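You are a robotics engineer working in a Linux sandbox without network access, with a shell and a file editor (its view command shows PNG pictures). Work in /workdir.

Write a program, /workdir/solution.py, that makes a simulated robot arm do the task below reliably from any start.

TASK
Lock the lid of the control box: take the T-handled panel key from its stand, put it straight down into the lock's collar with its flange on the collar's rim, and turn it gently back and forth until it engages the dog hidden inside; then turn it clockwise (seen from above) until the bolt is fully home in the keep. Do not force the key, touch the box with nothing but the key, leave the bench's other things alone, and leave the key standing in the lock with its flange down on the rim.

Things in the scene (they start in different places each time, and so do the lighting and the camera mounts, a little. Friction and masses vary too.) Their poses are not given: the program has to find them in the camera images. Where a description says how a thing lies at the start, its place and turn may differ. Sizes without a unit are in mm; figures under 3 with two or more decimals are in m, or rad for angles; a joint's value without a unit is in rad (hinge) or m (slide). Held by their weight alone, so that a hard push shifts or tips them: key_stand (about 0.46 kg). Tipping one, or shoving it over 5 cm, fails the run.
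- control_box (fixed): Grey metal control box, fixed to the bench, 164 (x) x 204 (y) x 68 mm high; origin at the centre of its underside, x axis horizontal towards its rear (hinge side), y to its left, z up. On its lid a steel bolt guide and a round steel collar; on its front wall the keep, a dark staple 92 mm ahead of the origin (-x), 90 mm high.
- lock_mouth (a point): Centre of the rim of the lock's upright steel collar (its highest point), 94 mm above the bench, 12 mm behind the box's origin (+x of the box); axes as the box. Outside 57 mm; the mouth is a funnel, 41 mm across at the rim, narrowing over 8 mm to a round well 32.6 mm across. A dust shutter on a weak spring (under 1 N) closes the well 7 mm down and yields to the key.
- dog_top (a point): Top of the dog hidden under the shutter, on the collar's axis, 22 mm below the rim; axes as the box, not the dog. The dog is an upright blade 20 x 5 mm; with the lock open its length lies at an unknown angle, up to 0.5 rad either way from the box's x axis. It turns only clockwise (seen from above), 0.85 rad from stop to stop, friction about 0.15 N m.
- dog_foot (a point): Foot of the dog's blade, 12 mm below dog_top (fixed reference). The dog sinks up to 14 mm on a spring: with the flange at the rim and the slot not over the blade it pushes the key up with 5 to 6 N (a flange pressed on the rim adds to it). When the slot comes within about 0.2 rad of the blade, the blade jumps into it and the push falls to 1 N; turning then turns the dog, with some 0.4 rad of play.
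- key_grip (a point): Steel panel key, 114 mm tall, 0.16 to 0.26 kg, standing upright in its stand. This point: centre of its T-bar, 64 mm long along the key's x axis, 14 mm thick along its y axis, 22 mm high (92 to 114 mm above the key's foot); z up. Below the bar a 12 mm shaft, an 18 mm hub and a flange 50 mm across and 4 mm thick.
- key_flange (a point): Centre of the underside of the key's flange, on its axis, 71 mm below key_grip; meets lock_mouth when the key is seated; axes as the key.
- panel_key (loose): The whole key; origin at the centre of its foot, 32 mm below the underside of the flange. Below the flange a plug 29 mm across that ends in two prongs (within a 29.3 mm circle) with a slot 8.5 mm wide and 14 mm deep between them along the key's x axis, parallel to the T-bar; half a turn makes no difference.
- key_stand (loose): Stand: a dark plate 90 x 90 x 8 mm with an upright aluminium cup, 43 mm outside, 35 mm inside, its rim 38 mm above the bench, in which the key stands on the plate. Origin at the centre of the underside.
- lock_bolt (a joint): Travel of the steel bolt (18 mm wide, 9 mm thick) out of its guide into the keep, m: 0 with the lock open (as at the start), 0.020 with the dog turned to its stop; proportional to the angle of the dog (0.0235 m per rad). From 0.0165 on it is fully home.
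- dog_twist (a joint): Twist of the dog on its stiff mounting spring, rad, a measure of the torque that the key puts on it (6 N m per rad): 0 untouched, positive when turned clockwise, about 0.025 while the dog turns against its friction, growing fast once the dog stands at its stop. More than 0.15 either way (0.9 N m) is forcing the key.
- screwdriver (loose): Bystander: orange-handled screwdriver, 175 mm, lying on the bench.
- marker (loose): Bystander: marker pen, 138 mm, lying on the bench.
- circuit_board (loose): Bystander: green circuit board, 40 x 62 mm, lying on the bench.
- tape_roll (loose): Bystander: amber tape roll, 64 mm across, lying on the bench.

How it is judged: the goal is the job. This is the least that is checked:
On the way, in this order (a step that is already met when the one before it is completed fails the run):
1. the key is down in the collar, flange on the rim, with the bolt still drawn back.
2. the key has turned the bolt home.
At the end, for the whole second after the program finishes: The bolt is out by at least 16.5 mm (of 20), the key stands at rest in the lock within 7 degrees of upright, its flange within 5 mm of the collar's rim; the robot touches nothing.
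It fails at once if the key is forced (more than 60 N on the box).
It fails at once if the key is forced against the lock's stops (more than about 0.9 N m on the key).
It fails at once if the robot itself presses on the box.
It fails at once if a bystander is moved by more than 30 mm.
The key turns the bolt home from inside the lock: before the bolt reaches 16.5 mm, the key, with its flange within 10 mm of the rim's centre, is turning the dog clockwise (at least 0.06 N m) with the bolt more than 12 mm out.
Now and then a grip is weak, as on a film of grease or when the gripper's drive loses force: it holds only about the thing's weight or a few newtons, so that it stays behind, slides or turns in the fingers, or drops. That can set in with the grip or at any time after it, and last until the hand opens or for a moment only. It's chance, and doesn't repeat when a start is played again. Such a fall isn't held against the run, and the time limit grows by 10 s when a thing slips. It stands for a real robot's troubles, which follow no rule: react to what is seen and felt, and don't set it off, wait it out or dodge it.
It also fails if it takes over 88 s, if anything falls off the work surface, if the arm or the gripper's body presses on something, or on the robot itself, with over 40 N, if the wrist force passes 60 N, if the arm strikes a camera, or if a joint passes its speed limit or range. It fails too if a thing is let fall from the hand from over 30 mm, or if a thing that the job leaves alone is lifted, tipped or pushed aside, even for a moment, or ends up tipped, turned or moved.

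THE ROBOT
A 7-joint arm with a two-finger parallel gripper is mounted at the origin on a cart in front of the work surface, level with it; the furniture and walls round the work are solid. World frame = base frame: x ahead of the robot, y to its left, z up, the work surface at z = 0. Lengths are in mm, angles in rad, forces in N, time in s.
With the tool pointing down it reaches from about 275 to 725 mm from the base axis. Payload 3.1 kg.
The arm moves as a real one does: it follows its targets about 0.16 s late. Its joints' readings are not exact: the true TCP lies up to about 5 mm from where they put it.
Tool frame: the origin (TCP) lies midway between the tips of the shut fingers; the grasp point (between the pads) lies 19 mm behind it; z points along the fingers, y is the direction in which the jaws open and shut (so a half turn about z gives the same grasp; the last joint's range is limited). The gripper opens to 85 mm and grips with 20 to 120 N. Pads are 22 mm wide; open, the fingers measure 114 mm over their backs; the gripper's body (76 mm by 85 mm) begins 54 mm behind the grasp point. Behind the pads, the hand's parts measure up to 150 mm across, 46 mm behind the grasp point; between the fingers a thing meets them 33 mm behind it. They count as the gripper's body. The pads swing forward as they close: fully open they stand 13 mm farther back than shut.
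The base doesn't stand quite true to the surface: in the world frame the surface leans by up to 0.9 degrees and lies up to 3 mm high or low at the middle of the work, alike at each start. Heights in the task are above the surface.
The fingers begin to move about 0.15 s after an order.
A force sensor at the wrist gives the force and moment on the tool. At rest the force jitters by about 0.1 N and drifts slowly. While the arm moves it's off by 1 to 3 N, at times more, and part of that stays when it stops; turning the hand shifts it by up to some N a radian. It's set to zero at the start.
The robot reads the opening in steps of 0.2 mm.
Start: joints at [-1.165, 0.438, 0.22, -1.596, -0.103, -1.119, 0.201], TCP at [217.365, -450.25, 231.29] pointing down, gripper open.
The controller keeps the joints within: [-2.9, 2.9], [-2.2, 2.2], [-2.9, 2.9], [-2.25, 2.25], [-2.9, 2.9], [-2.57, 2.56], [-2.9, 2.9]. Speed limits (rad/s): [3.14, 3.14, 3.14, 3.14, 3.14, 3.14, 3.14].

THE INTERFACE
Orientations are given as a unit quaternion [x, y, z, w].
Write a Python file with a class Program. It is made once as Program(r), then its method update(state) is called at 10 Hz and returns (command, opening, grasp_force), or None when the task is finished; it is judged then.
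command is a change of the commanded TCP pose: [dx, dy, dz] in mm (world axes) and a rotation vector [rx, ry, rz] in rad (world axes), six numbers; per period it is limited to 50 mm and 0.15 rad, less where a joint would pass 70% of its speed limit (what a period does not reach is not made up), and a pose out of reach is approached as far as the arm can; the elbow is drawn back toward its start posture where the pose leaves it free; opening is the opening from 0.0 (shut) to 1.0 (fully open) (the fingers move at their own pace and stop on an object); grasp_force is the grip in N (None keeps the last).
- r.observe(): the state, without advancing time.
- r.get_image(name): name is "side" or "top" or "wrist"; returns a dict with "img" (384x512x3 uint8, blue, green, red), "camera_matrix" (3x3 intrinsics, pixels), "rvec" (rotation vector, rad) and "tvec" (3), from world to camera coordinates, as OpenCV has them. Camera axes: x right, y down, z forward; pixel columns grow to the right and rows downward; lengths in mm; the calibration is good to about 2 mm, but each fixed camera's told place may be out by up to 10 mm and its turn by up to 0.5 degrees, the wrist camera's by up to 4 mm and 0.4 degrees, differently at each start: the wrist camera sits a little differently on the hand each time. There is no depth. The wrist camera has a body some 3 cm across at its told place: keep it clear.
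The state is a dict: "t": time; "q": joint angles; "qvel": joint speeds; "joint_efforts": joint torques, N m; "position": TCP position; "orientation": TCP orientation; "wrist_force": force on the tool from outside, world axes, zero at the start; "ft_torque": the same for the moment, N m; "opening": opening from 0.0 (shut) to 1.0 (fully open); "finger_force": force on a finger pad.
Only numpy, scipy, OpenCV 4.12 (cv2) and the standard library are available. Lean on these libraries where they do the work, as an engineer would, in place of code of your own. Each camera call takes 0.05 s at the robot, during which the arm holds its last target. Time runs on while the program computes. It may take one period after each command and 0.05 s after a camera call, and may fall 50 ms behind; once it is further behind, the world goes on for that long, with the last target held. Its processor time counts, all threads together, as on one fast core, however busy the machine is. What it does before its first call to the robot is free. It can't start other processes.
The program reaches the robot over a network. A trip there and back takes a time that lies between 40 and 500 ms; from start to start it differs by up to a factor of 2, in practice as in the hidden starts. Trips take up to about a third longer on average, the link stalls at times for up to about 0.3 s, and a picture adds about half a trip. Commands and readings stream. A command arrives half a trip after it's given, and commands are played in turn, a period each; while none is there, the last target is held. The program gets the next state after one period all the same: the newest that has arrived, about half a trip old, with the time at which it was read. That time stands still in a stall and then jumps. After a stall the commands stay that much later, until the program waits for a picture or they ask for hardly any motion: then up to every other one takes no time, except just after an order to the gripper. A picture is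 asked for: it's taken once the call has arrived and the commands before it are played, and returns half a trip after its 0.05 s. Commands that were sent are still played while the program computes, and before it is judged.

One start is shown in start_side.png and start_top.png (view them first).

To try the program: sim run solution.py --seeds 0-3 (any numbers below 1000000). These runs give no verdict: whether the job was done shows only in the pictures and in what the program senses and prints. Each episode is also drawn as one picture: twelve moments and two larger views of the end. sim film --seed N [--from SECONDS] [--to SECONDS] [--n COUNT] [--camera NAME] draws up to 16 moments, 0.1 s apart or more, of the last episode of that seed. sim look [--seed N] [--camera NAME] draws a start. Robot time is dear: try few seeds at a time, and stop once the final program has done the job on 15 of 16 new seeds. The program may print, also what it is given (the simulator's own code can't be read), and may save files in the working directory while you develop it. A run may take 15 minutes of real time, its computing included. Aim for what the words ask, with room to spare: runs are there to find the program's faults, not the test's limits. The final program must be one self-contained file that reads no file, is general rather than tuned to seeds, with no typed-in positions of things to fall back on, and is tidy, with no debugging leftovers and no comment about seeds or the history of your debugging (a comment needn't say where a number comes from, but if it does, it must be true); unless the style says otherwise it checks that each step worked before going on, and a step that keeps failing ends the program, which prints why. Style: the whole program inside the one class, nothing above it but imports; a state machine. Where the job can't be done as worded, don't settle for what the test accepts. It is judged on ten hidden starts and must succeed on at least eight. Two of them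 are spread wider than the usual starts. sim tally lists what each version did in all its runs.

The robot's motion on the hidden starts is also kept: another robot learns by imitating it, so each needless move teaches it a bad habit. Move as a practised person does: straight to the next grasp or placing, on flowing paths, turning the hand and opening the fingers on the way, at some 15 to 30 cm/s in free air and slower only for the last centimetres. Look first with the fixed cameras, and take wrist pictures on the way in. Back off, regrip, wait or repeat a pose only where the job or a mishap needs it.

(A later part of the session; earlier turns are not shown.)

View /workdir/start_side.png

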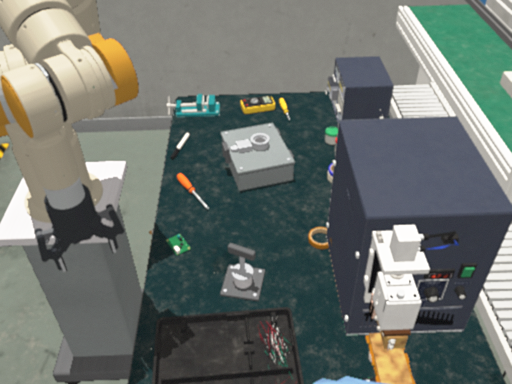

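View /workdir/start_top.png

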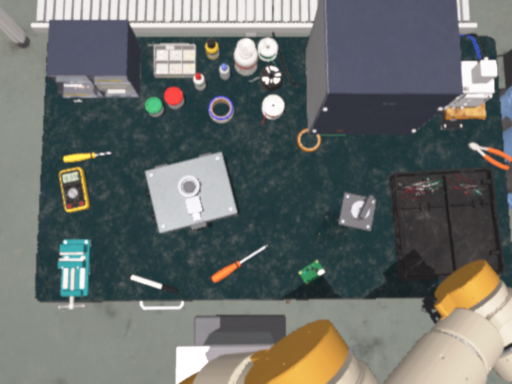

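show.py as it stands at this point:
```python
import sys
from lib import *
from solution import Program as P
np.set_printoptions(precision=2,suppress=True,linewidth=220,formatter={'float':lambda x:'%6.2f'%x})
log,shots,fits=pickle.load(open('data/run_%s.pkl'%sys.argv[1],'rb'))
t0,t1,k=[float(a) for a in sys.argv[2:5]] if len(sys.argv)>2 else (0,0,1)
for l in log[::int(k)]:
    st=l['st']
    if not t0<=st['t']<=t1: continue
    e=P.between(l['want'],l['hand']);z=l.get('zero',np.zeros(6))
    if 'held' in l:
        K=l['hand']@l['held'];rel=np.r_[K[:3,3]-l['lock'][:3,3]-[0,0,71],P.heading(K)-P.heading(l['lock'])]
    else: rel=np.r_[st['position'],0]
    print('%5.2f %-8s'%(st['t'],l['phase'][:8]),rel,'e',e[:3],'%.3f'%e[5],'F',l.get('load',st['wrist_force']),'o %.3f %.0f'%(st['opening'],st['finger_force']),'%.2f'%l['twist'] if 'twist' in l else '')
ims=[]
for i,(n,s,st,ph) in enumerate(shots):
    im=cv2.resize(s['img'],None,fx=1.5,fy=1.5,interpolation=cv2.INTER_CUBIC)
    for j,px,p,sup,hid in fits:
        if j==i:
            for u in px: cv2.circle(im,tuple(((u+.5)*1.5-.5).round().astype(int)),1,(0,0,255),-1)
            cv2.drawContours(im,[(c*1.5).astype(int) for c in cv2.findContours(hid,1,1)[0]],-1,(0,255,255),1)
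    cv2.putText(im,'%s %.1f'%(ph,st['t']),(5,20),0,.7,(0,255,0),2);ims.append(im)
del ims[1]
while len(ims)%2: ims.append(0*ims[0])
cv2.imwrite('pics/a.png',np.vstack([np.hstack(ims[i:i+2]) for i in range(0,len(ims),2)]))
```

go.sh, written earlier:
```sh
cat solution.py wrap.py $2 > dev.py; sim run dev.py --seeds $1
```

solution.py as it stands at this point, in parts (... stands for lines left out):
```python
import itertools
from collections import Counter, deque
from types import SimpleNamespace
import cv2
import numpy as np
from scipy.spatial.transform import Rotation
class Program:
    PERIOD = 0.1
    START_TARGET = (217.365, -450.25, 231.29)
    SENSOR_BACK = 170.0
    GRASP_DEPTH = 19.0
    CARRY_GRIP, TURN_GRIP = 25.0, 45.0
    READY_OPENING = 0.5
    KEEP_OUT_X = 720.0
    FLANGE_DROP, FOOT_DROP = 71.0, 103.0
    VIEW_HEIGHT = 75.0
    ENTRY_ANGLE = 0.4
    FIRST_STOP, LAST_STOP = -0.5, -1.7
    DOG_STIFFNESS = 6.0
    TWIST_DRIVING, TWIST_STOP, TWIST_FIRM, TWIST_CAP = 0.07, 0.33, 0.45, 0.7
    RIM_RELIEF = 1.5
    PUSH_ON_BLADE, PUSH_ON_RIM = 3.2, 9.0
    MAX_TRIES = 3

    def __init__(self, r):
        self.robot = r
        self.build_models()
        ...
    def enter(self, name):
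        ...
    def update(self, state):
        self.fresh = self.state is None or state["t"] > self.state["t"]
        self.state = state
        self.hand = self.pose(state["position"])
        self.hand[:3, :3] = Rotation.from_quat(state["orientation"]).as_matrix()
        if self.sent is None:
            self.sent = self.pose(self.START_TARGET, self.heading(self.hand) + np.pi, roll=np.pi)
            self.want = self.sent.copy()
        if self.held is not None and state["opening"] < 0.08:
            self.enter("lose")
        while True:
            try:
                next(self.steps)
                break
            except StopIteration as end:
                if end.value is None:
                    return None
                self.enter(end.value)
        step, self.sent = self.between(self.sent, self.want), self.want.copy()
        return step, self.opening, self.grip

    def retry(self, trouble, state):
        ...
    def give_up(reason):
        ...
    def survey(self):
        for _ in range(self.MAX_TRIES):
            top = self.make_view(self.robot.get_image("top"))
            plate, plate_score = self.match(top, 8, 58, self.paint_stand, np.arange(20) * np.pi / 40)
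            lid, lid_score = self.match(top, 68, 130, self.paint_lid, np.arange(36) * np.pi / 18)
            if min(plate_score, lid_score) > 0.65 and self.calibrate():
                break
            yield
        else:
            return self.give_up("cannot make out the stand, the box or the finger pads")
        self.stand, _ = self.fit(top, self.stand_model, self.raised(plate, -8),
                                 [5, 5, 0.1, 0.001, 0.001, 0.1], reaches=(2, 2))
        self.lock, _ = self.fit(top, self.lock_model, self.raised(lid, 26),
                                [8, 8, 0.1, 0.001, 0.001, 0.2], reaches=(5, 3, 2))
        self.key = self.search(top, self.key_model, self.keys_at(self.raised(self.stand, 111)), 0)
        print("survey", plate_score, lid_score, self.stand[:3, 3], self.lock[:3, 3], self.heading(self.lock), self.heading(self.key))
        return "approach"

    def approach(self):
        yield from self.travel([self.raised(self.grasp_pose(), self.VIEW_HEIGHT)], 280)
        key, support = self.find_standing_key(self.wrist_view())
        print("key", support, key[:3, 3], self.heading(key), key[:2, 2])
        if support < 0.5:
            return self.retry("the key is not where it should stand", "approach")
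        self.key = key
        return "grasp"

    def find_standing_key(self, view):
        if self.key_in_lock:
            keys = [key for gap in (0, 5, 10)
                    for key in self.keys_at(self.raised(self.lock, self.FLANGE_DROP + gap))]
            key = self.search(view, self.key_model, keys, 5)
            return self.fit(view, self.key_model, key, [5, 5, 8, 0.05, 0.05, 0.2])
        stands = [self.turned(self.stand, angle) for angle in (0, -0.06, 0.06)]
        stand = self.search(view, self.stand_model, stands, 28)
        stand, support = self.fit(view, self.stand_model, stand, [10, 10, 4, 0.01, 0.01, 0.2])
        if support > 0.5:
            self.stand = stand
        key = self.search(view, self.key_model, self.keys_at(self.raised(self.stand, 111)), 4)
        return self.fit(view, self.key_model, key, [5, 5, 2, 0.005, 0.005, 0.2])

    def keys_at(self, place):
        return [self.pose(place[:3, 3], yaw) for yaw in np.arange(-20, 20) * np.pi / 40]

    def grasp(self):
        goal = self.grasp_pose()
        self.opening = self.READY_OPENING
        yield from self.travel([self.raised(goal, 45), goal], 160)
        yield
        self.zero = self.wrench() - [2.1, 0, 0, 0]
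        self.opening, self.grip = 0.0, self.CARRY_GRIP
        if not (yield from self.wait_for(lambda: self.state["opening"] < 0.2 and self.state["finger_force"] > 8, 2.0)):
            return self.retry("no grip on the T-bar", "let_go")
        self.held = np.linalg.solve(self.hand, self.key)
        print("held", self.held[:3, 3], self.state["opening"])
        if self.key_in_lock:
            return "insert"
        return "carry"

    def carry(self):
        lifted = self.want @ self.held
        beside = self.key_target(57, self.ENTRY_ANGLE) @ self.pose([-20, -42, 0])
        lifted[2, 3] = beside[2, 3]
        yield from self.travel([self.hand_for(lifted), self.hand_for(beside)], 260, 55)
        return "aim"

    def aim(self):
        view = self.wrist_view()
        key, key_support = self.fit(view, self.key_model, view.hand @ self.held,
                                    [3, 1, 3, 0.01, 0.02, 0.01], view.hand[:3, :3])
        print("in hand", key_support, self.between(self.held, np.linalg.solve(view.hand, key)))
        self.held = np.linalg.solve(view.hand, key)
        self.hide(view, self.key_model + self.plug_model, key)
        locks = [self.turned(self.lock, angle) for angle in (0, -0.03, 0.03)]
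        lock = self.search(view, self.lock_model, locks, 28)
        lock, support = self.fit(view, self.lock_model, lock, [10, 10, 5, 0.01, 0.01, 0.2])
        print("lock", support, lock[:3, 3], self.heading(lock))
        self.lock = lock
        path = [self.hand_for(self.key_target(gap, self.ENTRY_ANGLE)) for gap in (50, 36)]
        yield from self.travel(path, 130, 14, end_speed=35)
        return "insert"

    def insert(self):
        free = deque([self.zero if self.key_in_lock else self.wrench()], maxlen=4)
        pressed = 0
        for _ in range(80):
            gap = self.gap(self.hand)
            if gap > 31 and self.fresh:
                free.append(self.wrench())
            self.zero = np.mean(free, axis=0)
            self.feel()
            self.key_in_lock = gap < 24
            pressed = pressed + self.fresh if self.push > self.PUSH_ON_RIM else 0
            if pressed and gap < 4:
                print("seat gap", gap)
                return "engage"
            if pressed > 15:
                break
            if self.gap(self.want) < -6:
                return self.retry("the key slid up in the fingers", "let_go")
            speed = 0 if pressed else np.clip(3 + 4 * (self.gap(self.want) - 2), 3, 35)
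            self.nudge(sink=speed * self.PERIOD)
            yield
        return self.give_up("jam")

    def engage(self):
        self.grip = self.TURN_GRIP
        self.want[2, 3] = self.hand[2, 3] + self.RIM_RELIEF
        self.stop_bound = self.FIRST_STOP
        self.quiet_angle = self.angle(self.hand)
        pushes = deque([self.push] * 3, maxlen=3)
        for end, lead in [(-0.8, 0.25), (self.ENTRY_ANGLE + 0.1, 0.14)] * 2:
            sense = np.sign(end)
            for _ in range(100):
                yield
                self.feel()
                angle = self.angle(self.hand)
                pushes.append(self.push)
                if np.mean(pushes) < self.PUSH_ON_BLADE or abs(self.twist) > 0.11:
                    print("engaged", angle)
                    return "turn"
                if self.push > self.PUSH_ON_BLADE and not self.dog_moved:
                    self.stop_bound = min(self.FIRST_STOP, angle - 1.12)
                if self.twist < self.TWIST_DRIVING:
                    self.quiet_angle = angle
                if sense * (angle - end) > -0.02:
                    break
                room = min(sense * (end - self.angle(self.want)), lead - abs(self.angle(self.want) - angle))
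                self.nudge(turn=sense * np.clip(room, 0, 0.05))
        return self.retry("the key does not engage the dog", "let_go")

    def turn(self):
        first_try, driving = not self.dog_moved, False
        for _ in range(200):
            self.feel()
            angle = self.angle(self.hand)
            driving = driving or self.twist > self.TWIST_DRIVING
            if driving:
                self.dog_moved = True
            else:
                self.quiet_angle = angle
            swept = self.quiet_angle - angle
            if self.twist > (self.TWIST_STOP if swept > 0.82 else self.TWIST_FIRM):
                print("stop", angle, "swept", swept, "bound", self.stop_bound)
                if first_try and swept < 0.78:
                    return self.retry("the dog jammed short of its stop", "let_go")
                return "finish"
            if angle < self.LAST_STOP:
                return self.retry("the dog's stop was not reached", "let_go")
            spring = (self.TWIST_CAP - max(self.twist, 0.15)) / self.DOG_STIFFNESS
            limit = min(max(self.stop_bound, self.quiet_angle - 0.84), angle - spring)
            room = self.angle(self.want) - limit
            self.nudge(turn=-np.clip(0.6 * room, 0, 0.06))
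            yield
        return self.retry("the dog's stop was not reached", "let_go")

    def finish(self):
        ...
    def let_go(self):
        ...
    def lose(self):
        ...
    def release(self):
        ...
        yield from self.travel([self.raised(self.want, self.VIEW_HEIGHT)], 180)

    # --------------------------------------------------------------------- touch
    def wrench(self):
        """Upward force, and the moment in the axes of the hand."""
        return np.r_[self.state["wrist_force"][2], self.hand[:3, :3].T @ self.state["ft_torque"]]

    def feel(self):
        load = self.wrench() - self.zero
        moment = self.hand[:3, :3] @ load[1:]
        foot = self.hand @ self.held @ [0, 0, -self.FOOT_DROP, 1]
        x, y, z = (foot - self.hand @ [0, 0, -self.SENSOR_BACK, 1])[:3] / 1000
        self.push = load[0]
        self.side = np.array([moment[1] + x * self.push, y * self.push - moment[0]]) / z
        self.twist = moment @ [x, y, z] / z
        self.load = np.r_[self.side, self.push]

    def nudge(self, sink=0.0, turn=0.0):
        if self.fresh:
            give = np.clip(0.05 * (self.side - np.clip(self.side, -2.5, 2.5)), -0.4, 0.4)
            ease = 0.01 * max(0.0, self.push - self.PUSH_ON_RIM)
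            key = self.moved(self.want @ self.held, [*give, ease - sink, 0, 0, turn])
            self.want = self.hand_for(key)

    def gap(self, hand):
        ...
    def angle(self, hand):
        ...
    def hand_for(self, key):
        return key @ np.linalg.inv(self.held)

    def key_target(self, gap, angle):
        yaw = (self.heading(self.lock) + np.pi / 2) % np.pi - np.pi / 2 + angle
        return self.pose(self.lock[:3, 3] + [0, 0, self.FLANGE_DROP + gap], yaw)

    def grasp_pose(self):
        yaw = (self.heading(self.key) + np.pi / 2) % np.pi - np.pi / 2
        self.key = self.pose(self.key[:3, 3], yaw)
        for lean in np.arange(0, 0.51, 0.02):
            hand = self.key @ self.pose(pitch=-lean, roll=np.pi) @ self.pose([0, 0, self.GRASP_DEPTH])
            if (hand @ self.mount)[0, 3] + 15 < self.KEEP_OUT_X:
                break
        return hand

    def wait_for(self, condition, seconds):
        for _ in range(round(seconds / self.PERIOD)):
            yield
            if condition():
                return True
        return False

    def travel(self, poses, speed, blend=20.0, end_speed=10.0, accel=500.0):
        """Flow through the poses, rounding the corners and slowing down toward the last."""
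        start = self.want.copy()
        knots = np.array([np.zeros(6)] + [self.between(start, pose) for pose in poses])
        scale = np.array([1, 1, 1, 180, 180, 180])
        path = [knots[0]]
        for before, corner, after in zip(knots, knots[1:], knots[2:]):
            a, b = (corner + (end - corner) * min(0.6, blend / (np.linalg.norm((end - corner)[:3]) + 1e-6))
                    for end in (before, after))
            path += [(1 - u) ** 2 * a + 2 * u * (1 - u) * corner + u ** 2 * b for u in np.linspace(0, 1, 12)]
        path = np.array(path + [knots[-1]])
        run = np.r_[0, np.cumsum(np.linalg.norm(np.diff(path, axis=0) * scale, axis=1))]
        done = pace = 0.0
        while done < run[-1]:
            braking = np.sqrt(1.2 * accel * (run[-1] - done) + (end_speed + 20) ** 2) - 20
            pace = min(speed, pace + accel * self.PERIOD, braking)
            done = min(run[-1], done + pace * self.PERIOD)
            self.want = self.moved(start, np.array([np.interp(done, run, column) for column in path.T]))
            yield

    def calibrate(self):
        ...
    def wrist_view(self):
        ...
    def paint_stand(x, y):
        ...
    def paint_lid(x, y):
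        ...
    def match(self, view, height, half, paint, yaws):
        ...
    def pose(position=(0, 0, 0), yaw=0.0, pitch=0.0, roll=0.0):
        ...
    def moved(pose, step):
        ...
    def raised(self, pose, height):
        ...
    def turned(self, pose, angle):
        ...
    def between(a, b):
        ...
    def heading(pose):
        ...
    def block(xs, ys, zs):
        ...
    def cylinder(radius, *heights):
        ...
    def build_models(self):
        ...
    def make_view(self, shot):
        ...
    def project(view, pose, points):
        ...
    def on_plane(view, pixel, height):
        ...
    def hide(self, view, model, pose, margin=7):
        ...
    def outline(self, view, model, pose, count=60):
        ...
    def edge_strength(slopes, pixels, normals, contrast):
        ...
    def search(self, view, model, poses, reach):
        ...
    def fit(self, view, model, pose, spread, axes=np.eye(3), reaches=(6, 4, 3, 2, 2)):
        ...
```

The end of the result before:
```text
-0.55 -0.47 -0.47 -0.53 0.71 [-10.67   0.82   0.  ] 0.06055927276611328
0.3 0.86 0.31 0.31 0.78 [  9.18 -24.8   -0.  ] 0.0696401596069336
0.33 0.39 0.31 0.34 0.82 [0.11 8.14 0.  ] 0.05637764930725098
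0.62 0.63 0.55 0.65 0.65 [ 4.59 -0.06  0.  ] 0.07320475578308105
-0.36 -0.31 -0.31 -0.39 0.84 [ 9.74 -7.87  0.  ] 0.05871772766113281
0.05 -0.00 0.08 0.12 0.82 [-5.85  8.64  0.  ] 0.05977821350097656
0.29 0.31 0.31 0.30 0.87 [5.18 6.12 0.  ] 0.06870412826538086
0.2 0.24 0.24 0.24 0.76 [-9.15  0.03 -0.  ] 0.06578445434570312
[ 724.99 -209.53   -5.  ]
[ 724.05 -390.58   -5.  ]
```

```bash
cd /workdir; cp solution.py v2.py; python3 - <<'E'
s=open('solution.py').read()
def sub(a,b,new):
    global s
    i=s.index(a);j=s.index(b,i);s=s[:i]+new+s[j:]
def rep(a,b):
    global s
    assert s.count(a)==1,a
    s=s.replace(a,b)
rep('KEEP_OUT_X = 720.0','KEEP_OUT_X = 712.0')
rep('-0.5, -1.7','-0.5, -1.9')
rep('RIM_RELIEF = 1.5','RIM_RELIEF = 2.5')
rep('(-0.8, 0.25)','(-1.0, 0.25)')
rep('''            self.want = self.sent.copy()
''','''            self.want = self.sent.copy()
            self.start_yaw = self.hand_yaw(self.hand)
''')
rep('''        self.key = self.search(top, self.key_model, self.keys_at(self.raised(self.stand, 111)), 0)
''','''        grip = self.raised(self.stand, self.GRIP_HEIGHT)
        side = self.make_view(self.robot.get_image("side"))
        key = self.search(side, self.key_model + self.plug_model, self.keys_at(grip), 35)
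        key, _ = self.fit(side, self.key_model, key, [5, 5, 1, 0.001, 0.001, 0.2], reaches=(2, 2))
        self.key = self.pose(grip[:3, 3], self.heading(key))
''')
rep('self.raised(self.stand, 111)','self.raised(self.stand, self.GRIP_HEIGHT)')
rep('    VIEW_HEIGHT','    GRIP_HEIGHT = 111.0\n    VIEW_HEIGHT')
rep('''    def approach(self):
''','''    def approach(self):
        self.opening = self.READY_OPENING
''')
rep('''        goal = self.grasp_pose()
        self.opening = self.READY_OPENING
''','''        goal = self.grasp_pose()
''')
rep('[5, 5, 8, 0.05, 0.05, 0.2]','[5, 5, 8, 0.01, 0.01, 0.2]')
rep('[5, 5, 2, 0.005, 0.005, 0.2]','[5, 5, 2, 0.003, 0.003, 0.2]')
rep('self.zero = self.wrench() - [2.1, 0, 0, 0]','self.tare([self.wrench() - [2.1, 0, 0, 0]])')
sub('    def aim(self):','        self.hide(view, self.key_model + self.plug','''    def aim(self):
        view = self.wrist_view()
        key = self.find_held_key(view)
        self.held = np.linalg.solve(view.hand, key)
''')
rep('''    def keys_at(''','''    def find_held_key(self, view):
        expected, axes = view.hand @ self.held, view.hand[:3, :3]
        spread = [3, 0.5, 3, 0.003, 0.006, 0.01]
        key, support = self.fit(view, self.key_model, expected, spread, axes)
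        print("in hand", support, self.between(self.held, np.linalg.solve(view.hand, key)))
        if support < 0.65:
            slides = self.block((-8, -4, 0, 4, 8), np.arange(-27, 4, 3), (-0.12, -0.06, 0, 0.06, 0.12))
            keys = [expected @ self.pose([x, 0, z], pitch=swing) for x, z, swing in slides]
            slid, better = self.fit(view, self.key_model, self.search(view, self.key_model, keys, 0),
                                    [3, 0.5, 3, 0.003, 0.02, 0.01], axes)
            print("slid", better, self.between(expected, slid))
            if better > support + 0.05:
                key = slid
        return key

    def keys_at(''')
rep('''        free = deque([self.zero if self.key_in_lock else self.wrench()], maxlen=4)
''','''        free = deque(maxlen=4)
''')
rep('''            if gap > 31 and self.fresh:
                free.append(self.wrench())
            self.zero = np.mean(free, axis=0)
''','''            if gap > 31:
                free.append(self.wrench())
                self.tare(free)
''')
rep('np.clip(3 + 4 * (self.gap(self.want) - 2), 3, 35)','np.clip(4 * (self.gap(self.want) - 0.5), 4, 35)')
rep('''    def feel(self):''','''    def tare(self, wrenches):
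        self.zero, self.zero_yaw = np.mean(wrenches, axis=0), self.hand_yaw(self.hand)

    def feel(self):''')
rep('''        self.twist = moment @ [x, y, z] / z
''','''        lever = self.hand[:3, :3].T @ [x, y, z] / z
        # The sensor's offset about the key grows with the hand's turn away from its start.
        share = np.interp(self.hand_yaw(self.hand) - self.start_yaw,
                          np.array([-0.3, 1]) * max(0.5, self.zero_yaw - self.start_yaw), [-0.3, 1])
        self.twist = (self.wrench()[1:] - share * self.zero[1:]) @ lever
''')
rep('ease = 0.01 *','ease = 0.02 *')
sub('    def grasp_pose(self):','    def wait_for(','''    def hand_yaw(self, hand):
        """Yaw of the hand, unbroken over the range of the last joint."""
        return (self.heading(hand) - 0.3) % (2 * np.pi) - np.pi + 0.3

    def last_joint(self, yaw):
        """Where the last joint will stand with the hand turned on the spot to this yaw."""
        return self.state["q"][6] + self.hand_yaw(self.hand) - yaw

    def grasp_pose(self):
        near = self.hand_yaw(self.want) if self.key_in_lock else 0.0
        yaw = (self.heading(self.key) - near + np.pi / 2) % np.pi - np.pi / 2 + near
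        if self.key_in_lock and self.last_joint(yaw) > 2.4:
            yaw += np.pi
        self.key = self.pose(self.key[:3, 3], yaw)
        for lean in np.arange(0, 0.51, 0.02):
            grip = self.pose(pitch=-lean, roll=np.pi) @ self.pose([0, 0, self.GRASP_DEPTH])
            camera = grip @ self.mount[:, 3]
            reach = max((self.pose(self.key[:3, 3], a) @ camera)[0] for a in (yaw, yaw / 2))
            if reach + 15 < self.KEEP_OUT_X:
                break
        return self.key @ grip

''')
rep('''        start = self.want.copy()
        knots = np.array([np.zeros(6)] + [self.between(start, pose) for pose in poses])
''','''        knots = np.array([[*pose[:3, 3], self.hand_yaw(pose), -np.arcsin(pose[2, 0]),
                           np.arctan2(-pose[2, 1], -pose[2, 2]) + np.pi]
                          for pose in [self.want, *poses]])
''')
rep('''        """Yaw of the hand, unbroken over the range of the last joint."""
        return (self.heading(hand) - 0.3) % (2 * np.pi) - np.pi + 0.3
''','''        """Yaw of the hand, unbroken over the range of the last joint."""
        return (np.arctan2(hand[1, 0], hand[0, 0]) + 2.85) % (2 * np.pi) - 2.85
''')
rep('''            self.want = self.moved(start, np.array([np.interp(done, run, column) for column in path.T]))
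''','''            point = [np.interp(done, run, column) for column in path.T]
            self.want = self.pose(point[:3], *point[3:])
''')
rep('''            spring = (''','''            if self.last_joint(self.hand_yaw(self.want)) > 2.8:
                return self.retry("the wrist has no turn left", "let_go")
            spring = (''')
rep('''        if self.held is not None and state["opening"] < 0.08:''','''        if self.held is not None and (abs(state["opening"] - 0.16) > 0.01 or state["finger_force"] < 15):
            print("GRIP", state["t"], self.phase, state["opening"], state["finger_force"])
        if self.held is not None and state["opening"] < 0.08:''')
open('solution.py','w').write(s)
E
sh go.sh 3-14 | grep -v -e survey -e drawn
```

```text
seed 3: ran (20.26 s, 0.07 s of it while the program computed)
  peaks (forces smoothed over 0.04 s; joint_speed as a share of its limit): {'wrist_N': 18.63, 'joint_speed': 0.22}
  printed:
    id 42667
    0.0 approach | key 0.7522123893805309 [ 654.671 -291.656  106.318] 0.6185316378352133 [ 0.002 -0.002]
    3.7 grasp | held [  0.097   0.242 -18.977] 0.1599765807962529
    5.7 carry | 7.6 aim | in hand 0.7272727272727273 [ 0.786 -0.031 -0.143  0.    -0.004  0.002]
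    lock 1.0 [623.299 -53.585  93.239] 0.015350328077463348
    8.6 insert | seat gap -0.004668012803350052
    10.8 engage | engaged -0.32445614148205726
    12.7 turn | stop -1.54532894914423 swept 0.9618320689596116 bound -1.3444207164133424
    16.7 finish | end 0.6730769230769231 [ 1.225  2.082 71.685] [-0.003 -0.008]
seed 4: ran (18.85 s, 0.06 s of it while the program computed)
  peaks (forces smoothed over 0.04 s; joint_speed as a share of its limit): {'wrist_N': 31.18, 'joint_speed': 0.2}
  printed:
    id 34829
    0.0 approach | key 0.8761061946902655 [ 686.907 -215.121  107.117] -0.35565186855300496 [ 0.    -0.003]
    3.4 grasp | held [ -0.265   0.092 -18.81 ] 0.1599765807962529
    5.4 carry | 7.6 aim | in hand 0.8947368421052632 [ 1.362  0.049 -0.813  0.    -0.     0.001]
    lock 0.9390243902439024 [626.353  96.623  96.704] -0.2520165439884776
    8.7 insert | seat gap -0.4986436538916337
    10.7 engage | engaged -0.21091910185075147
    12.3 turn | stop -1.3750722276840042 swept 0.8377829682168323 bound -1.2502326209927617
    15.7 finish | end 0.7864077669902912 [ 1.836  0.677 71.748] [ 0.007 -0.004]
seed 5: ran (19.57 s, 0.21 s of it while the program computed)
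  peaks (forces smoothed over 0.04 s; joint_speed as a share of its limit): {'wrist_N': 18.95, 'joint_speed': 0.23}
  printed:
    id 37254
    0.0 approach | key 0.8 [ 409.987 -104.536  108.156] 0.05226314356413093 [-0.    -0.002]
    3.1 grasp | held [  0.233  -0.122 -18.986] 0.1599765807962529
    5.0 carry | 6.8 aim | in hand 0.6363636363636364 [ 1.151  0.283 -1.871  0.001 -0.005  0.004]
    slid 0.734375 [ 1.304 -0.295  2.042  0.001  0.014 -0.004]
    lock 1.0 [599.928  69.186  95.5  ] -0.38145587648078577
    7.8 insert | seat gap 0.409965893851151
    9.8 engage | engaged -0.31729943310533426
    11.8 turn | stop -1.6967584197226497 swept 1.0181331690247677 bound -1.3375924249663813
    16.1 finish | end 0.5357142857142857 [ 1.322 -0.786 71.165] [ 0.006 -0.012]
seed 6: ran (19.88 s, 0.11 s of it while the program computed)
  peaks (forces smoothed over 0.04 s; joint_speed as a share of its limit): {'wrist_N': 20.04, 'joint_speed': 0.18}
  printed:
    id 70482
    0.0 approach | key 0.8934426229508197 [ 614.633 -301.171  105.632] 0.29379716491318697 [ 0.001 -0.002]
    3.1 grasp | held [  0.228   0.299 -18.997] 0.1599765807962529
    5.0 carry | 7.2 aim | in hand 0.71875 [-0.112  0.032  0.424  0.001 -0.005  0.002]
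    lock 1.0 [614.76   28.973  95.058] -0.2174753473580218
    8.1 insert | seat gap -2.016588911546876
    10.7 engage | engaged -0.07674650505245362
    12.1 turn | stop -1.4325800709402687 swept 1.0702332498862284 bound -1.0967297802763958
    16.5 finish | end 0.7410714285714286 [ 1.121  1.821 73.268] [-0.001  0.   ]
seed 7: ran (18.99 s, 0.17 s of it while the program computed)
  peaks (forces smoothed over 0.04 s; joint_speed as a share of its limit): {'wrist_N': 15.59, 'joint_speed': 0.18}
  printed:
    id 63782
    0.0 approach | key 0.7723577235772358 [ 572.321 -274.006  106.549] 0.2606611801450122 [ 0.    -0.001]
    3.1 grasp | held [  0.364   0.092 -19.009] 0.1599765807962529
    5.0 carry | 7.5 aim | in hand 0.647887323943662 [ 0.324  0.062  1.749  0.001 -0.006  0.004]
    slid 0.7605633802816901 [ 0.434 -0.036 -2.268 -0.002  0.015 -0.004]
    lock 1.0 [633.563 159.063  96.486] -0.17392191032001636
    8.5 insert | seat gap -2.671599800511501
    11.2 engage | engaged 0.32493458276950227
    11.9 turn | stop -0.9258347520295134 swept 1.0075543511093716 bound -0.7201738053121414
    15.6 finish | end 0.625 [ 1.968 -0.109 73.198] [-0.004  0.008]
seed 8: ran (19.59 s, 0.08 s of it while the program computed)
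  peaks (forces smoothed over 0.04 s; joint_speed as a share of its limit): {'wrist_N': 18.59, 'joint_speed': 0.25}
  printed:
    id 43595
    0.0 approach | key 0.8956521739130435 [ 388.895 -291.2    105.518] -1.3088081534036395 [ 0.002 -0.   ]
    2.2 grasp | held [ -0.505  -0.299 -18.711] 0.1599765807962529
    4.3 carry | 7.1 aim | in hand 0.6612903225806451 [-1.053  0.605 -0.551 -0.    -0.004  0.001]
    lock 1.0 [462.423  95.869  95.295] 0.006118020581706978
    8.1 insert | seat gap -0.42592372275470325
    10.1 engage | engaged 0.005155552120581497
    11.4 turn | stop -1.3556843682192428 swept 0.9983877598138935 bound -0.9700310417961786
    16.2 finish | end 0.7678571428571429 [ 1.587 -0.25  73.564] [-0.013 -0.   ]
seed 9: ran (18.82 s, 0.07 s of it while the program computed)
  peaks (forces smoothed over 0.04 s; joint_speed as a share of its limit): {'wrist_N': 17.54, 'joint_speed': 0.22}
  printed:
    id 32326
    0.0 approach | key 0.864 [ 530.637 -152.723  107.633] 0.715578686754504 [-0.    -0.002]
    3.5 grasp | held [  0.347   0.156 -18.923] 0.1599765807962529
    5.5 carry | 7.7 aim | in hand 0.828125 [-0.109  0.164 -0.457  0.001 -0.005  0.002]
    lock 1.0 [636.162 168.345  96.833] -0.009616804388757954
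    8.6 insert | seat gap -0.8703425158234523
    11.0 engage | engaged 0.3977359923187418
    11.4 turn | stop -0.8288581403311226 swept 1.2280670172031884 bound -0.7207911231279343
    15.6 finish | end 0.6517857142857143 [ 2.106 -1.325 74.61 ] [-0.007  0.   ]
seed 10: ran (18.62 s, 0.14 s of it while the program computed)
  peaks (forces smoothed over 0.04 s; joint_speed as a share of its limit): {'wrist_N': 17.82, 'joint_speed': 0.35}
  printed:
    id 49380
    0.0 approach | key 0.7698412698412699 [471.539 -89.266 109.28 ] 0.6270831374828467 [ 0.001 -0.002]
    3.6 grasp | held [  0.337   0.185 -19.064] 0.1599765807962529
    5.7 carry | 7.5 aim | in hand 0.8059701492537313 [ 0.995 -0.003 -0.616  0.002 -0.001  0.002]
    lock 1.0 [587.646  93.58   95.519] -0.4086428626538946
    8.7 insert | seat gap 0.16134835298443306
    10.8 engage | engaged 0.2988161952044033
    11.5 turn | stop -0.8734375013876963 swept 0.9846650538460353 bound -0.7202279309802226
    15.0 finish | end 0.6071428571428571 [ 2.086 -2.388 76.668] [0.    0.005]
seed 11: ran (19.1 s, 0.08 s of it while the program computed)
  peaks (forces smoothed over 0.04 s; joint_speed as a share of its limit): {'wrist_N': 13.98, 'joint_speed': 0.24}
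  printed:
    id 49595
    0.0 approach | key 0.675 [ 520.558 -232.185  107.561] 0.31264249848481906 [ 0.    -0.001]
    3.0 grasp | held [  0.495   0.136 -18.959] 0.1599765807962529
    4.9 carry | 7.1 aim | in hand 0.9264705882352942 [-0.948  0.207  0.807  0.    -0.005  0.001]
    lock 1.0 [526.405 115.691  95.868] -0.4421003785920711
    8.1 insert | seat gap -0.7577566614593252
    10.2 engage | engaged -0.30232461966770696
    12.0 turn | stop -1.6223073592734174 swept 1.053946667571359 bound -1.3223712630422257
    15.8 finish | end 0.7410714285714286 [ 1.48  -0.978 72.438] [-0.013 -0.007]
seed 12: ran (21.43 s, 0.12 s of it while the program computed)
  peaks (forces smoothed over 0.04 s; joint_speed as a share of its limit): {'wrist_N': 18.69, 'joint_speed': 0.41}
  printed:
    id 61059
    0.0 approach | key 0.8617886178861789 [ 480.263 -112.381  108.121] 1.4374707856892985 [ 0. -0.]
    3.9 grasp | held [  0.22    0.138 -18.836] 0.1599765807962529
    5.9 carry | 8.3 aim | in hand 0.8028169014084507 [ 0.951  0.374  0.485  0.001 -0.003  0.004]
    lock 0.9901960784313726 [595.669 142.342  96.576] -0.38012650155528527
    9.2 insert | seat gap -1.8214821239433547
    11.7 engage | engaged -0.15325080694975002
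    13.3 turn | stop -1.6199582277037223 swept 1.027856939237566 bound -1.1799732789858064
    18.0 finish | end 0.5446428571428571 [ 2.014 -0.859 70.259] [-0.012 -0.012]
seed 13: ran (20.37 s, 0.11 s of it while the program computed)
  peaks (forces smoothed over 0.04 s; joint_speed as a share of its limit): {'wrist_N': 19.17, 'joint_speed': 0.19}
  printed:
    id 23319
    0.0 approach | key 0.8793103448275862 [653.892 -83.638 108.301] 0.3062064596130029 [ 0.001 -0.002]
    3.6 grasp | held [  0.885   0.306 -19.18 ] 0.1599765807962529
    5.4 carry | 7.3 aim | in hand 0.675 [-0.225  0.113  1.085 -0.001 -0.003 -0.001]
    lock 1.0 [557.671 165.147  96.62 ] 0.08396556091977728
    8.2 insert | seat gap 0.04816359850062213
    10.0 engage | engaged -0.338405818728313
    11.9 turn | stop -1.7516483011182922 swept 1.0440433369744777 bound -1.3389531263804437
    16.9 finish | end 0.6346153846153846 [ 0.472 -2.817 74.436] [0.003 0.007]
seed 14: ran (18.48 s, 0.22 s of it while the program computed)
  peaks (forces smoothed over 0.04 s; joint_speed as a share of its limit): {'wrist_N': 14.89, 'joint_speed': 0.18}
  printed:
    id 25467
    0.0 approach | key 0.7166666666666667 [ 617.347 -239.441  106.716] -0.24830382756337793 [-0.001 -0.002]
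    3.2 grasp | held [  1.239   0.127 -19.66 ] 0.1599765807962529
    5.0 carry | 7.7 aim | in hand 0.6153846153846154 [ 0.177  0.087 -0.837  0.001 -0.005  0.002]
    slid 0.7230769230769231 [ 0.296  0.095  0.922 -0.007  0.011 -0.002]
    lock 0.9897959183673469 [682.329 181.9    97.004] 0.22083200114843002
    8.6 insert | seat gap 0.004933717463714515
    10.7 engage | engaged 0.3343368897725796
    11.3 turn | stop -1.0310978495755019 swept 1.0417514900602232 bound -0.7205567054473629
    15.2 finish | end 0.6785714285714286 [ 4.647 -1.666 88.693] [-0.008  0.002]
12 run
```

```bash
cd /workdir; python3 show.py 34829 10.3 16.3 1 | cut -c1-130; python3 show.py 25467 14 17 2
```

View /workdir/pics/a.png

```text
10.36 insert   [ -0.63  -0.17   0.40   0.40] e [ -0.74  -0.17   1.33] -0.000 F [  4.09   0.86   6.46] o 0.160 30 -0.02
10.46 insert   [ -0.47  -0.14   0.07   0.40] e [ -0.59  -0.14   1.40] -0.000 F [  2.76   0.57   6.74] o 0.160 30 -0.02
10.55 insert   [ -0.43  -0.13  -0.32   0.40] e [ -0.55  -0.13   1.40] -0.000 F [  2.45   0.57   7.08] o 0.160 30 -0.03
10.66 engage   [ -0.26  -0.17  -0.50   0.40] e [ -0.38  -0.18  -2.50] -0.001 F [  0.64   0.83  11.23] o 0.160 31 -0.02
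10.74 engage   [ -0.10  -0.23  -0.51   0.40] e [ -0.27   0.15  -2.61] 0.049 F [ -0.61   1.10  13.99] o 0.160 32 0.00
10.86 engage   [  0.15  -0.27  -0.49   0.40] e [ -0.04   0.49  -2.75] 0.099 F [ -1.74   0.97  17.41] o 0.158 47 -0.01
10.96 engage   [  0.26  -0.26  -0.48   0.40] e [  0.06   0.89  -2.84] 0.149 F [ -1.24   0.16  14.07] o 0.158 46 -0.06
11.06 engage   [  0.28  -0.57   0.25   0.39] e [  0.10   0.91  -2.11] 0.187 F [ -0.04   0.64   5.92] o 0.158 45 0.02
11.16 engage   [  0.57  -0.99   1.91   0.35] e [  0.46   0.59  -0.44] 0.200 F [ -0.12   0.43   5.92] o 0.158 45 -0.00
11.25 engage   [  0.48  -0.67   1.93   0.31] e [  0.44   0.97  -0.42] 0.209 F [  0.41  -0.50   5.33] o 0.158 45 -0.01
11.36 engage   [  0.28  -0.06   1.66   0.26] e [  0.31   1.56  -0.70] 0.208 F [  0.40  -0.62   5.52] o 0.158 45 -0.01
11.46 engage   [  0.19   0.36   1.50   0.21] e [  0.29   1.97  -0.86] 0.209 F [  0.31  -0.33   5.74] o 0.158 45 -0.00
11.55 engage   [  0.18   0.61   1.42   0.16] e [  0.36   2.26  -0.95] 0.214 F [  0.38  -0.31   5.51] o 0.158 45 0.01
11.63 engage   [  0.18   0.76   1.34   0.12] e [  0.45   2.46  -1.03] 0.223 F [  0.61  -0.14   5.04] o 0.158 45 -0.00
11.72 engage   [  0.19   0.90   1.27   0.08] e [  0.55   2.64  -1.10] 0.231 F [  0.56  -0.28   5.48] o 0.158 45 0.01
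11.85 engage   [  0.26   0.98   1.20   0.01] e [  0.68   2.57  -1.17] 0.215 F [  0.57  -0.45   6.21] o 0.158 45 0.01
11.94 engage   [  0.34   1.09   1.17  -0.03] e [  0.85   2.69  -1.20] 0.219 F [  0.83  -0.42   6.56] o 0.158 45 0.00
12.05 engage   [  0.47   1.22   1.14  -0.08] e [  1.04   2.76  -1.23] 0.215 F [  1.37  -0.56   5.93] o 0.158 45 0.01
12.14 engage   [  0.51   1.27   1.09  -0.13] e [  1.18   2.80  -1.28] 0.220 F [  1.64  -0.53   5.78] o 0.158 45 0.02
12.26 engage   [ -0.26   0.76   0.14  -0.19] e [  0.41   2.18  -2.25] 0.210 F [  2.62  -2.34   1.38] o 0.158 44 -0.01
12.30 turn     [ -0.31   0.72   0.06  -0.21] e [  0.55   2.37  -2.33] 0.249 F [  3.01  -2.70   0.85] o 0.158 44 -0.01
12.44 turn     [ -0.36   0.62   0.04  -0.28] e [  0.51   2.24  -2.35] 0.236 F [  3.30  -4.10   3.90] o 0.158 44 -0.01
12.55 turn     [ -0.21   0.68   0.07  -0.33] e [  0.80   2.40  -2.32] 0.250 F [  2.10  -4.11   5.23] o 0.158 44 -0.04
12.64 turn     [ -0.39   0.45   0.07  -0.37] e [  0.78   2.29  -2.32] 0.271 F [  3.08  -3.30   5.15] o 0.158 44 -0.01
12.76 turn     [ -0.34   0.42   0.12  -0.43] e [  0.89   2.22  -2.28] 0.270 F [  2.94  -3.66   5.85] o 0.158 44 0.01
12.85 turn     [ -0.24   0.42   0.15  -0.48] e [  1.11   2.21  -2.25] 0.278 F [  2.06  -3.38   7.11] o 0.158 45 -0.00
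12.94 turn     [ -0.29   0.20   0.18  -0.54] e [  1.18   1.91  -2.21] 0.283 F [  1.94  -1.36   3.13] o 0.158 44 0.01
13.06 turn     [ -0.56   0.95   0.42  -0.60] e [  0.85   2.60  -1.96] 0.276 F [  4.56  -4.85   0.22] o 0.158 44 0.14
13.15 turn     [ -0.64   1.67   0.62  -0.66] e [  0.71   3.46  -1.75] 0.285 F [  5.90  -7.48  -0.28] o 0.158 44 0.23
13.23 turn     [ -0.59   1.69   0.64  -0.71] e [  0.73   3.65  -1.72] 0.295 F [  5.82  -7.23   0.81] o 0.158 44 0.19
13.36 turn     [ -0.47   1.73   0.67  -0.78] e [  0.66   3.73  -1.70] 0.280 F [  5.57  -6.97   1.95] o 0.158 44 0.21
13.46 turn     [ -0.34   1.75   0.68  -0.84] e [  0.71   3.84  -1.68] 0.280 F [  5.17  -6.63   3.12] o 0.158 44 0.23
13.53 turn     [ -0.21   1.73   0.69  -0.88] e [  0.87   3.94  -1.67] 0.295 F [  4.83  -6.32   3.58] o 0.158 45 0.22
13.65 turn     [ -0.02   1.70   0.68  -0.95] e [  0.82   3.88  -1.69] 0.268 F [  4.12  -5.43   5.16] o 0.158 45 0.24
13.72 turn     [  0.11   1.67   0.68  -0.99] e [  0.72   3.88  -1.69] 0.245 F [  3.77  -4.94   6.10] o 0.158 45 0.23
13.86 turn     [  0.32   1.64   0.67  -1.08] e [  0.33   3.75  -1.70] 0.167 F [  3.06  -4.22   7.47] o 0.158 45 0.25
13.94 turn     [  0.46   1.60   0.65  -1.13] e [  0.12   3.68  -1.72] 0.121 F [  2.51  -3.64   9.00] o 0.158 45 0.24
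14.06 turn     [  0.74   1.45   0.59  -1.18] e [  0.02   3.45  -1.83] 0.072 F [  0.84  -2.32  12.16] o 0.158 46 0.23
14.16 turn     [  0.85   1.35   0.56  -1.21] e [  0.08   3.34  -1.96] 0.066 F [  0.33  -1.41  13.21] o 0.158 46 0.21
14.22 turn     [  0.86   1.30   0.53  -1.23] e [  0.13   3.28  -2.09] 0.070 F [  0.39  -0.80  14.33] o 0.158 46 0.22
14.36 turn     [  1.05   0.79   0.36  -1.24] e [  0.31   2.61  -2.73] 0.071 F [ -1.73   4.16  34.25] o 0.158 49 0.23
14.46 turn     [  1.01   0.83   0.37  -1.24] e [  0.25   2.57  -3.19] 0.067 F [ -0.88   3.58  33.28] o 0.158 49 0.29
14.55 turn     [  0.95   0.84   0.39  -1.26] e [  0.14   2.54  -3.64] 0.061 F [ -0.32   3.10  32.05] o 0.158 49 0.30
14.66 turn     [  0.99   0.88   0.37  -1.28] e [  0.16   2.59  -4.07] 0.058 F [ -0.35   2.67  29.24] o 0.158 48 0.29
14.76 turn     [  1.04   0.82   0.35  -1.29] e [  0.20   2.47  -4.54] 0.058 F [ -0.33   3.34  31.52] o 0.158 49 0.30
14.86 turn     [  1.03   0.88   0.38  -1.30] e [  0.18   2.51  -4.91] 0.058 F [  0.41   2.72  29.04] o 0.158 48 0.32
14.96 turn     [  0.91   0.98   0.40  -1.30] e [  0.05   2.62  -5.22] 0.056 F [  1.80   1.95  25.42] o 0.158 48 0.33
15.06 turn     [  0.84   1.09   0.42  -1.32] e [ -0.04   2.73  -5.48] 0.055 F [  2.52   1.56  23.22] o 0.158 48 0.32
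15.16 turn     [  0.83   1.17   0.43  -1.33] e [ -0.08   2.81  -5.72] 0.054 F [  2.88   0.93  20.55] o 0.158 47 0.33
15.23 turn     [  0.85   1.13   0.43  -1.34] e [ -0.10   2.78  -5.97] 0.054 F [  3.05   1.49  21.90] o 0.158 47 0.35
15.36 turn     [  0.75   1.25   0.46  -1.35] e [ -0.27   2.90  -6.12] 0.054 F [  4.02   0.76  17.88] o 0.158 47 0.33
15.45 turn     [  0.70   1.32   0.50  -1.36] e [ -0.42   2.96  -6.25] 0.054 F [  4.64   0.68  17.12] o 0.158 47 0.34
15.55 turn     [  0.67   1.36   0.51  -1.37] e [ -0.57   3.01  -6.36] 0.055 F [  4.84   0.28  15.20] o 0.158 47 0.33
15.65 finish   [  0.69   1.36   0.49  -1.38] e [ -1.00   3.02  -6.52] 0.014 F [  5.07   0.55  15.75] o 0.158 47 0.33
15.72 finish   [  0.68   1.41   0.50  -1.38] e [ -1.46   3.08  -6.63] -0.025 F [  5.30   0.40  15.15] o 0.158 47 0.33
15.85 finish   [  0.66   1.47   0.52  -1.39] e [ -1.97   3.16  -6.69] -0.070 F [  5.39  -0.04  12.52] o 0.158 46 0.31
15.96 finish   [626.56  90.32 150.16   0.00] e [ -1.90   3.16  -6.71] -0.078 F [  5.39  -0.04  12.52] o 0.158 47 0.31
15.98 finish   [626.73  90.35 150.15   0.00] e [ -1.74   3.19  -6.72] -0.077 F [  5.39  -0.04  12.52] o 0.158 46 0.31
16.16 finish   [626.62  90.47 150.27   0.00] e [ -1.84   3.31  -6.59] -0.045 F [  5.39  -0.04  12.52] o 0.158 45 0.31
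16.26 finish   [626.68  90.04 150.47   0.00] e [ -1.79   2.88  -6.39] -0.019 F [  5.39  -0.04  12.52] o 0.158 45 0.31
14.01 turn     [  0.10   1.45   1.77  -0.83] e [ -0.04   3.09  -1.06] 0.078 F [  1.44  -6.17   0.05] o 0.158 44 0.16
14.18 turn     [  0.18   1.33   1.75  -0.86] e [  0.04   3.31  -1.09] 0.079 F [  1.10  -5.68   0.74] o 0.158 44 0.18
14.40 turn     [ -0.03   0.84   0.85  -0.90] e [ -0.20   3.00  -1.99] 0.080 F [  2.76  -3.16   1.62] o 0.158 44 0.15
14.59 turn     [ -0.06   0.07   1.69  -0.93] e [ -0.26   2.26  -1.14] 0.081 F [  2.69   0.07   0.99] o 0.158 44 0.14
14.80 turn     [ -0.20  -0.47   1.92  -0.97] e [ -0.49   1.72  -0.92] 0.074 F [  3.53   2.36  -3.86] o 0.158 44 0.20
14.98 turn     [ -0.22  -0.77   2.13  -1.00] e [ -0.63   1.31  -0.71] 0.065 F [  3.81   3.92  -4.17] o 0.158 45 0.27
15.20 finish   [ -0.22  -0.90   2.25  -1.03] e [ -0.69   1.00  -0.59] 0.012 F [  3.67   4.74  -5.20] o 0.158 45 0.35
15.40 finish   [ -0.20  -0.83   2.25  -1.06] e [ -0.69   0.93  -0.58] -0.075 F [  3.40   4.54  -5.34] o 0.158 46 0.42
15.61 finish   [681.51 182.07 149.75   0.00] e [ -0.53   0.79  -0.50] -0.071 F [  3.40   4.54  -5.34] o 0.158 45 0.42
15.80 finish   [681.43 181.80 150.47   0.00] e [ -0.61   0.52   0.23] -0.022 F [  3.40   4.54  -5.34] o 0.158 45 0.42
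15.99 finish   [681.91 178.40 151.37   0.00] e [ -0.14  -2.88 -13.88] -0.008 F [  3.40   4.54  -5.34] o 0.385 0 0.42
16.07 finish   [681.44 179.05 150.95   0.00] e [ -0.60  -2.23 -44.00] -0.005 F [  3.40   4.54  -5.34] o 0.494 0 0.42
16.41 finish   [680.26 181.41 159.04   0.00] e [ -1.79   0.13 -56.67] 0.001 F [  3.40   4.54  -5.34] o 0.499 0 0.42
16.59 finish   [681.51 181.02 178.87   0.00] e [ -0.53  -0.25 -46.37] 0.000 F [  3.40   4.54  -5.34] o 0.499 0 0.42
```

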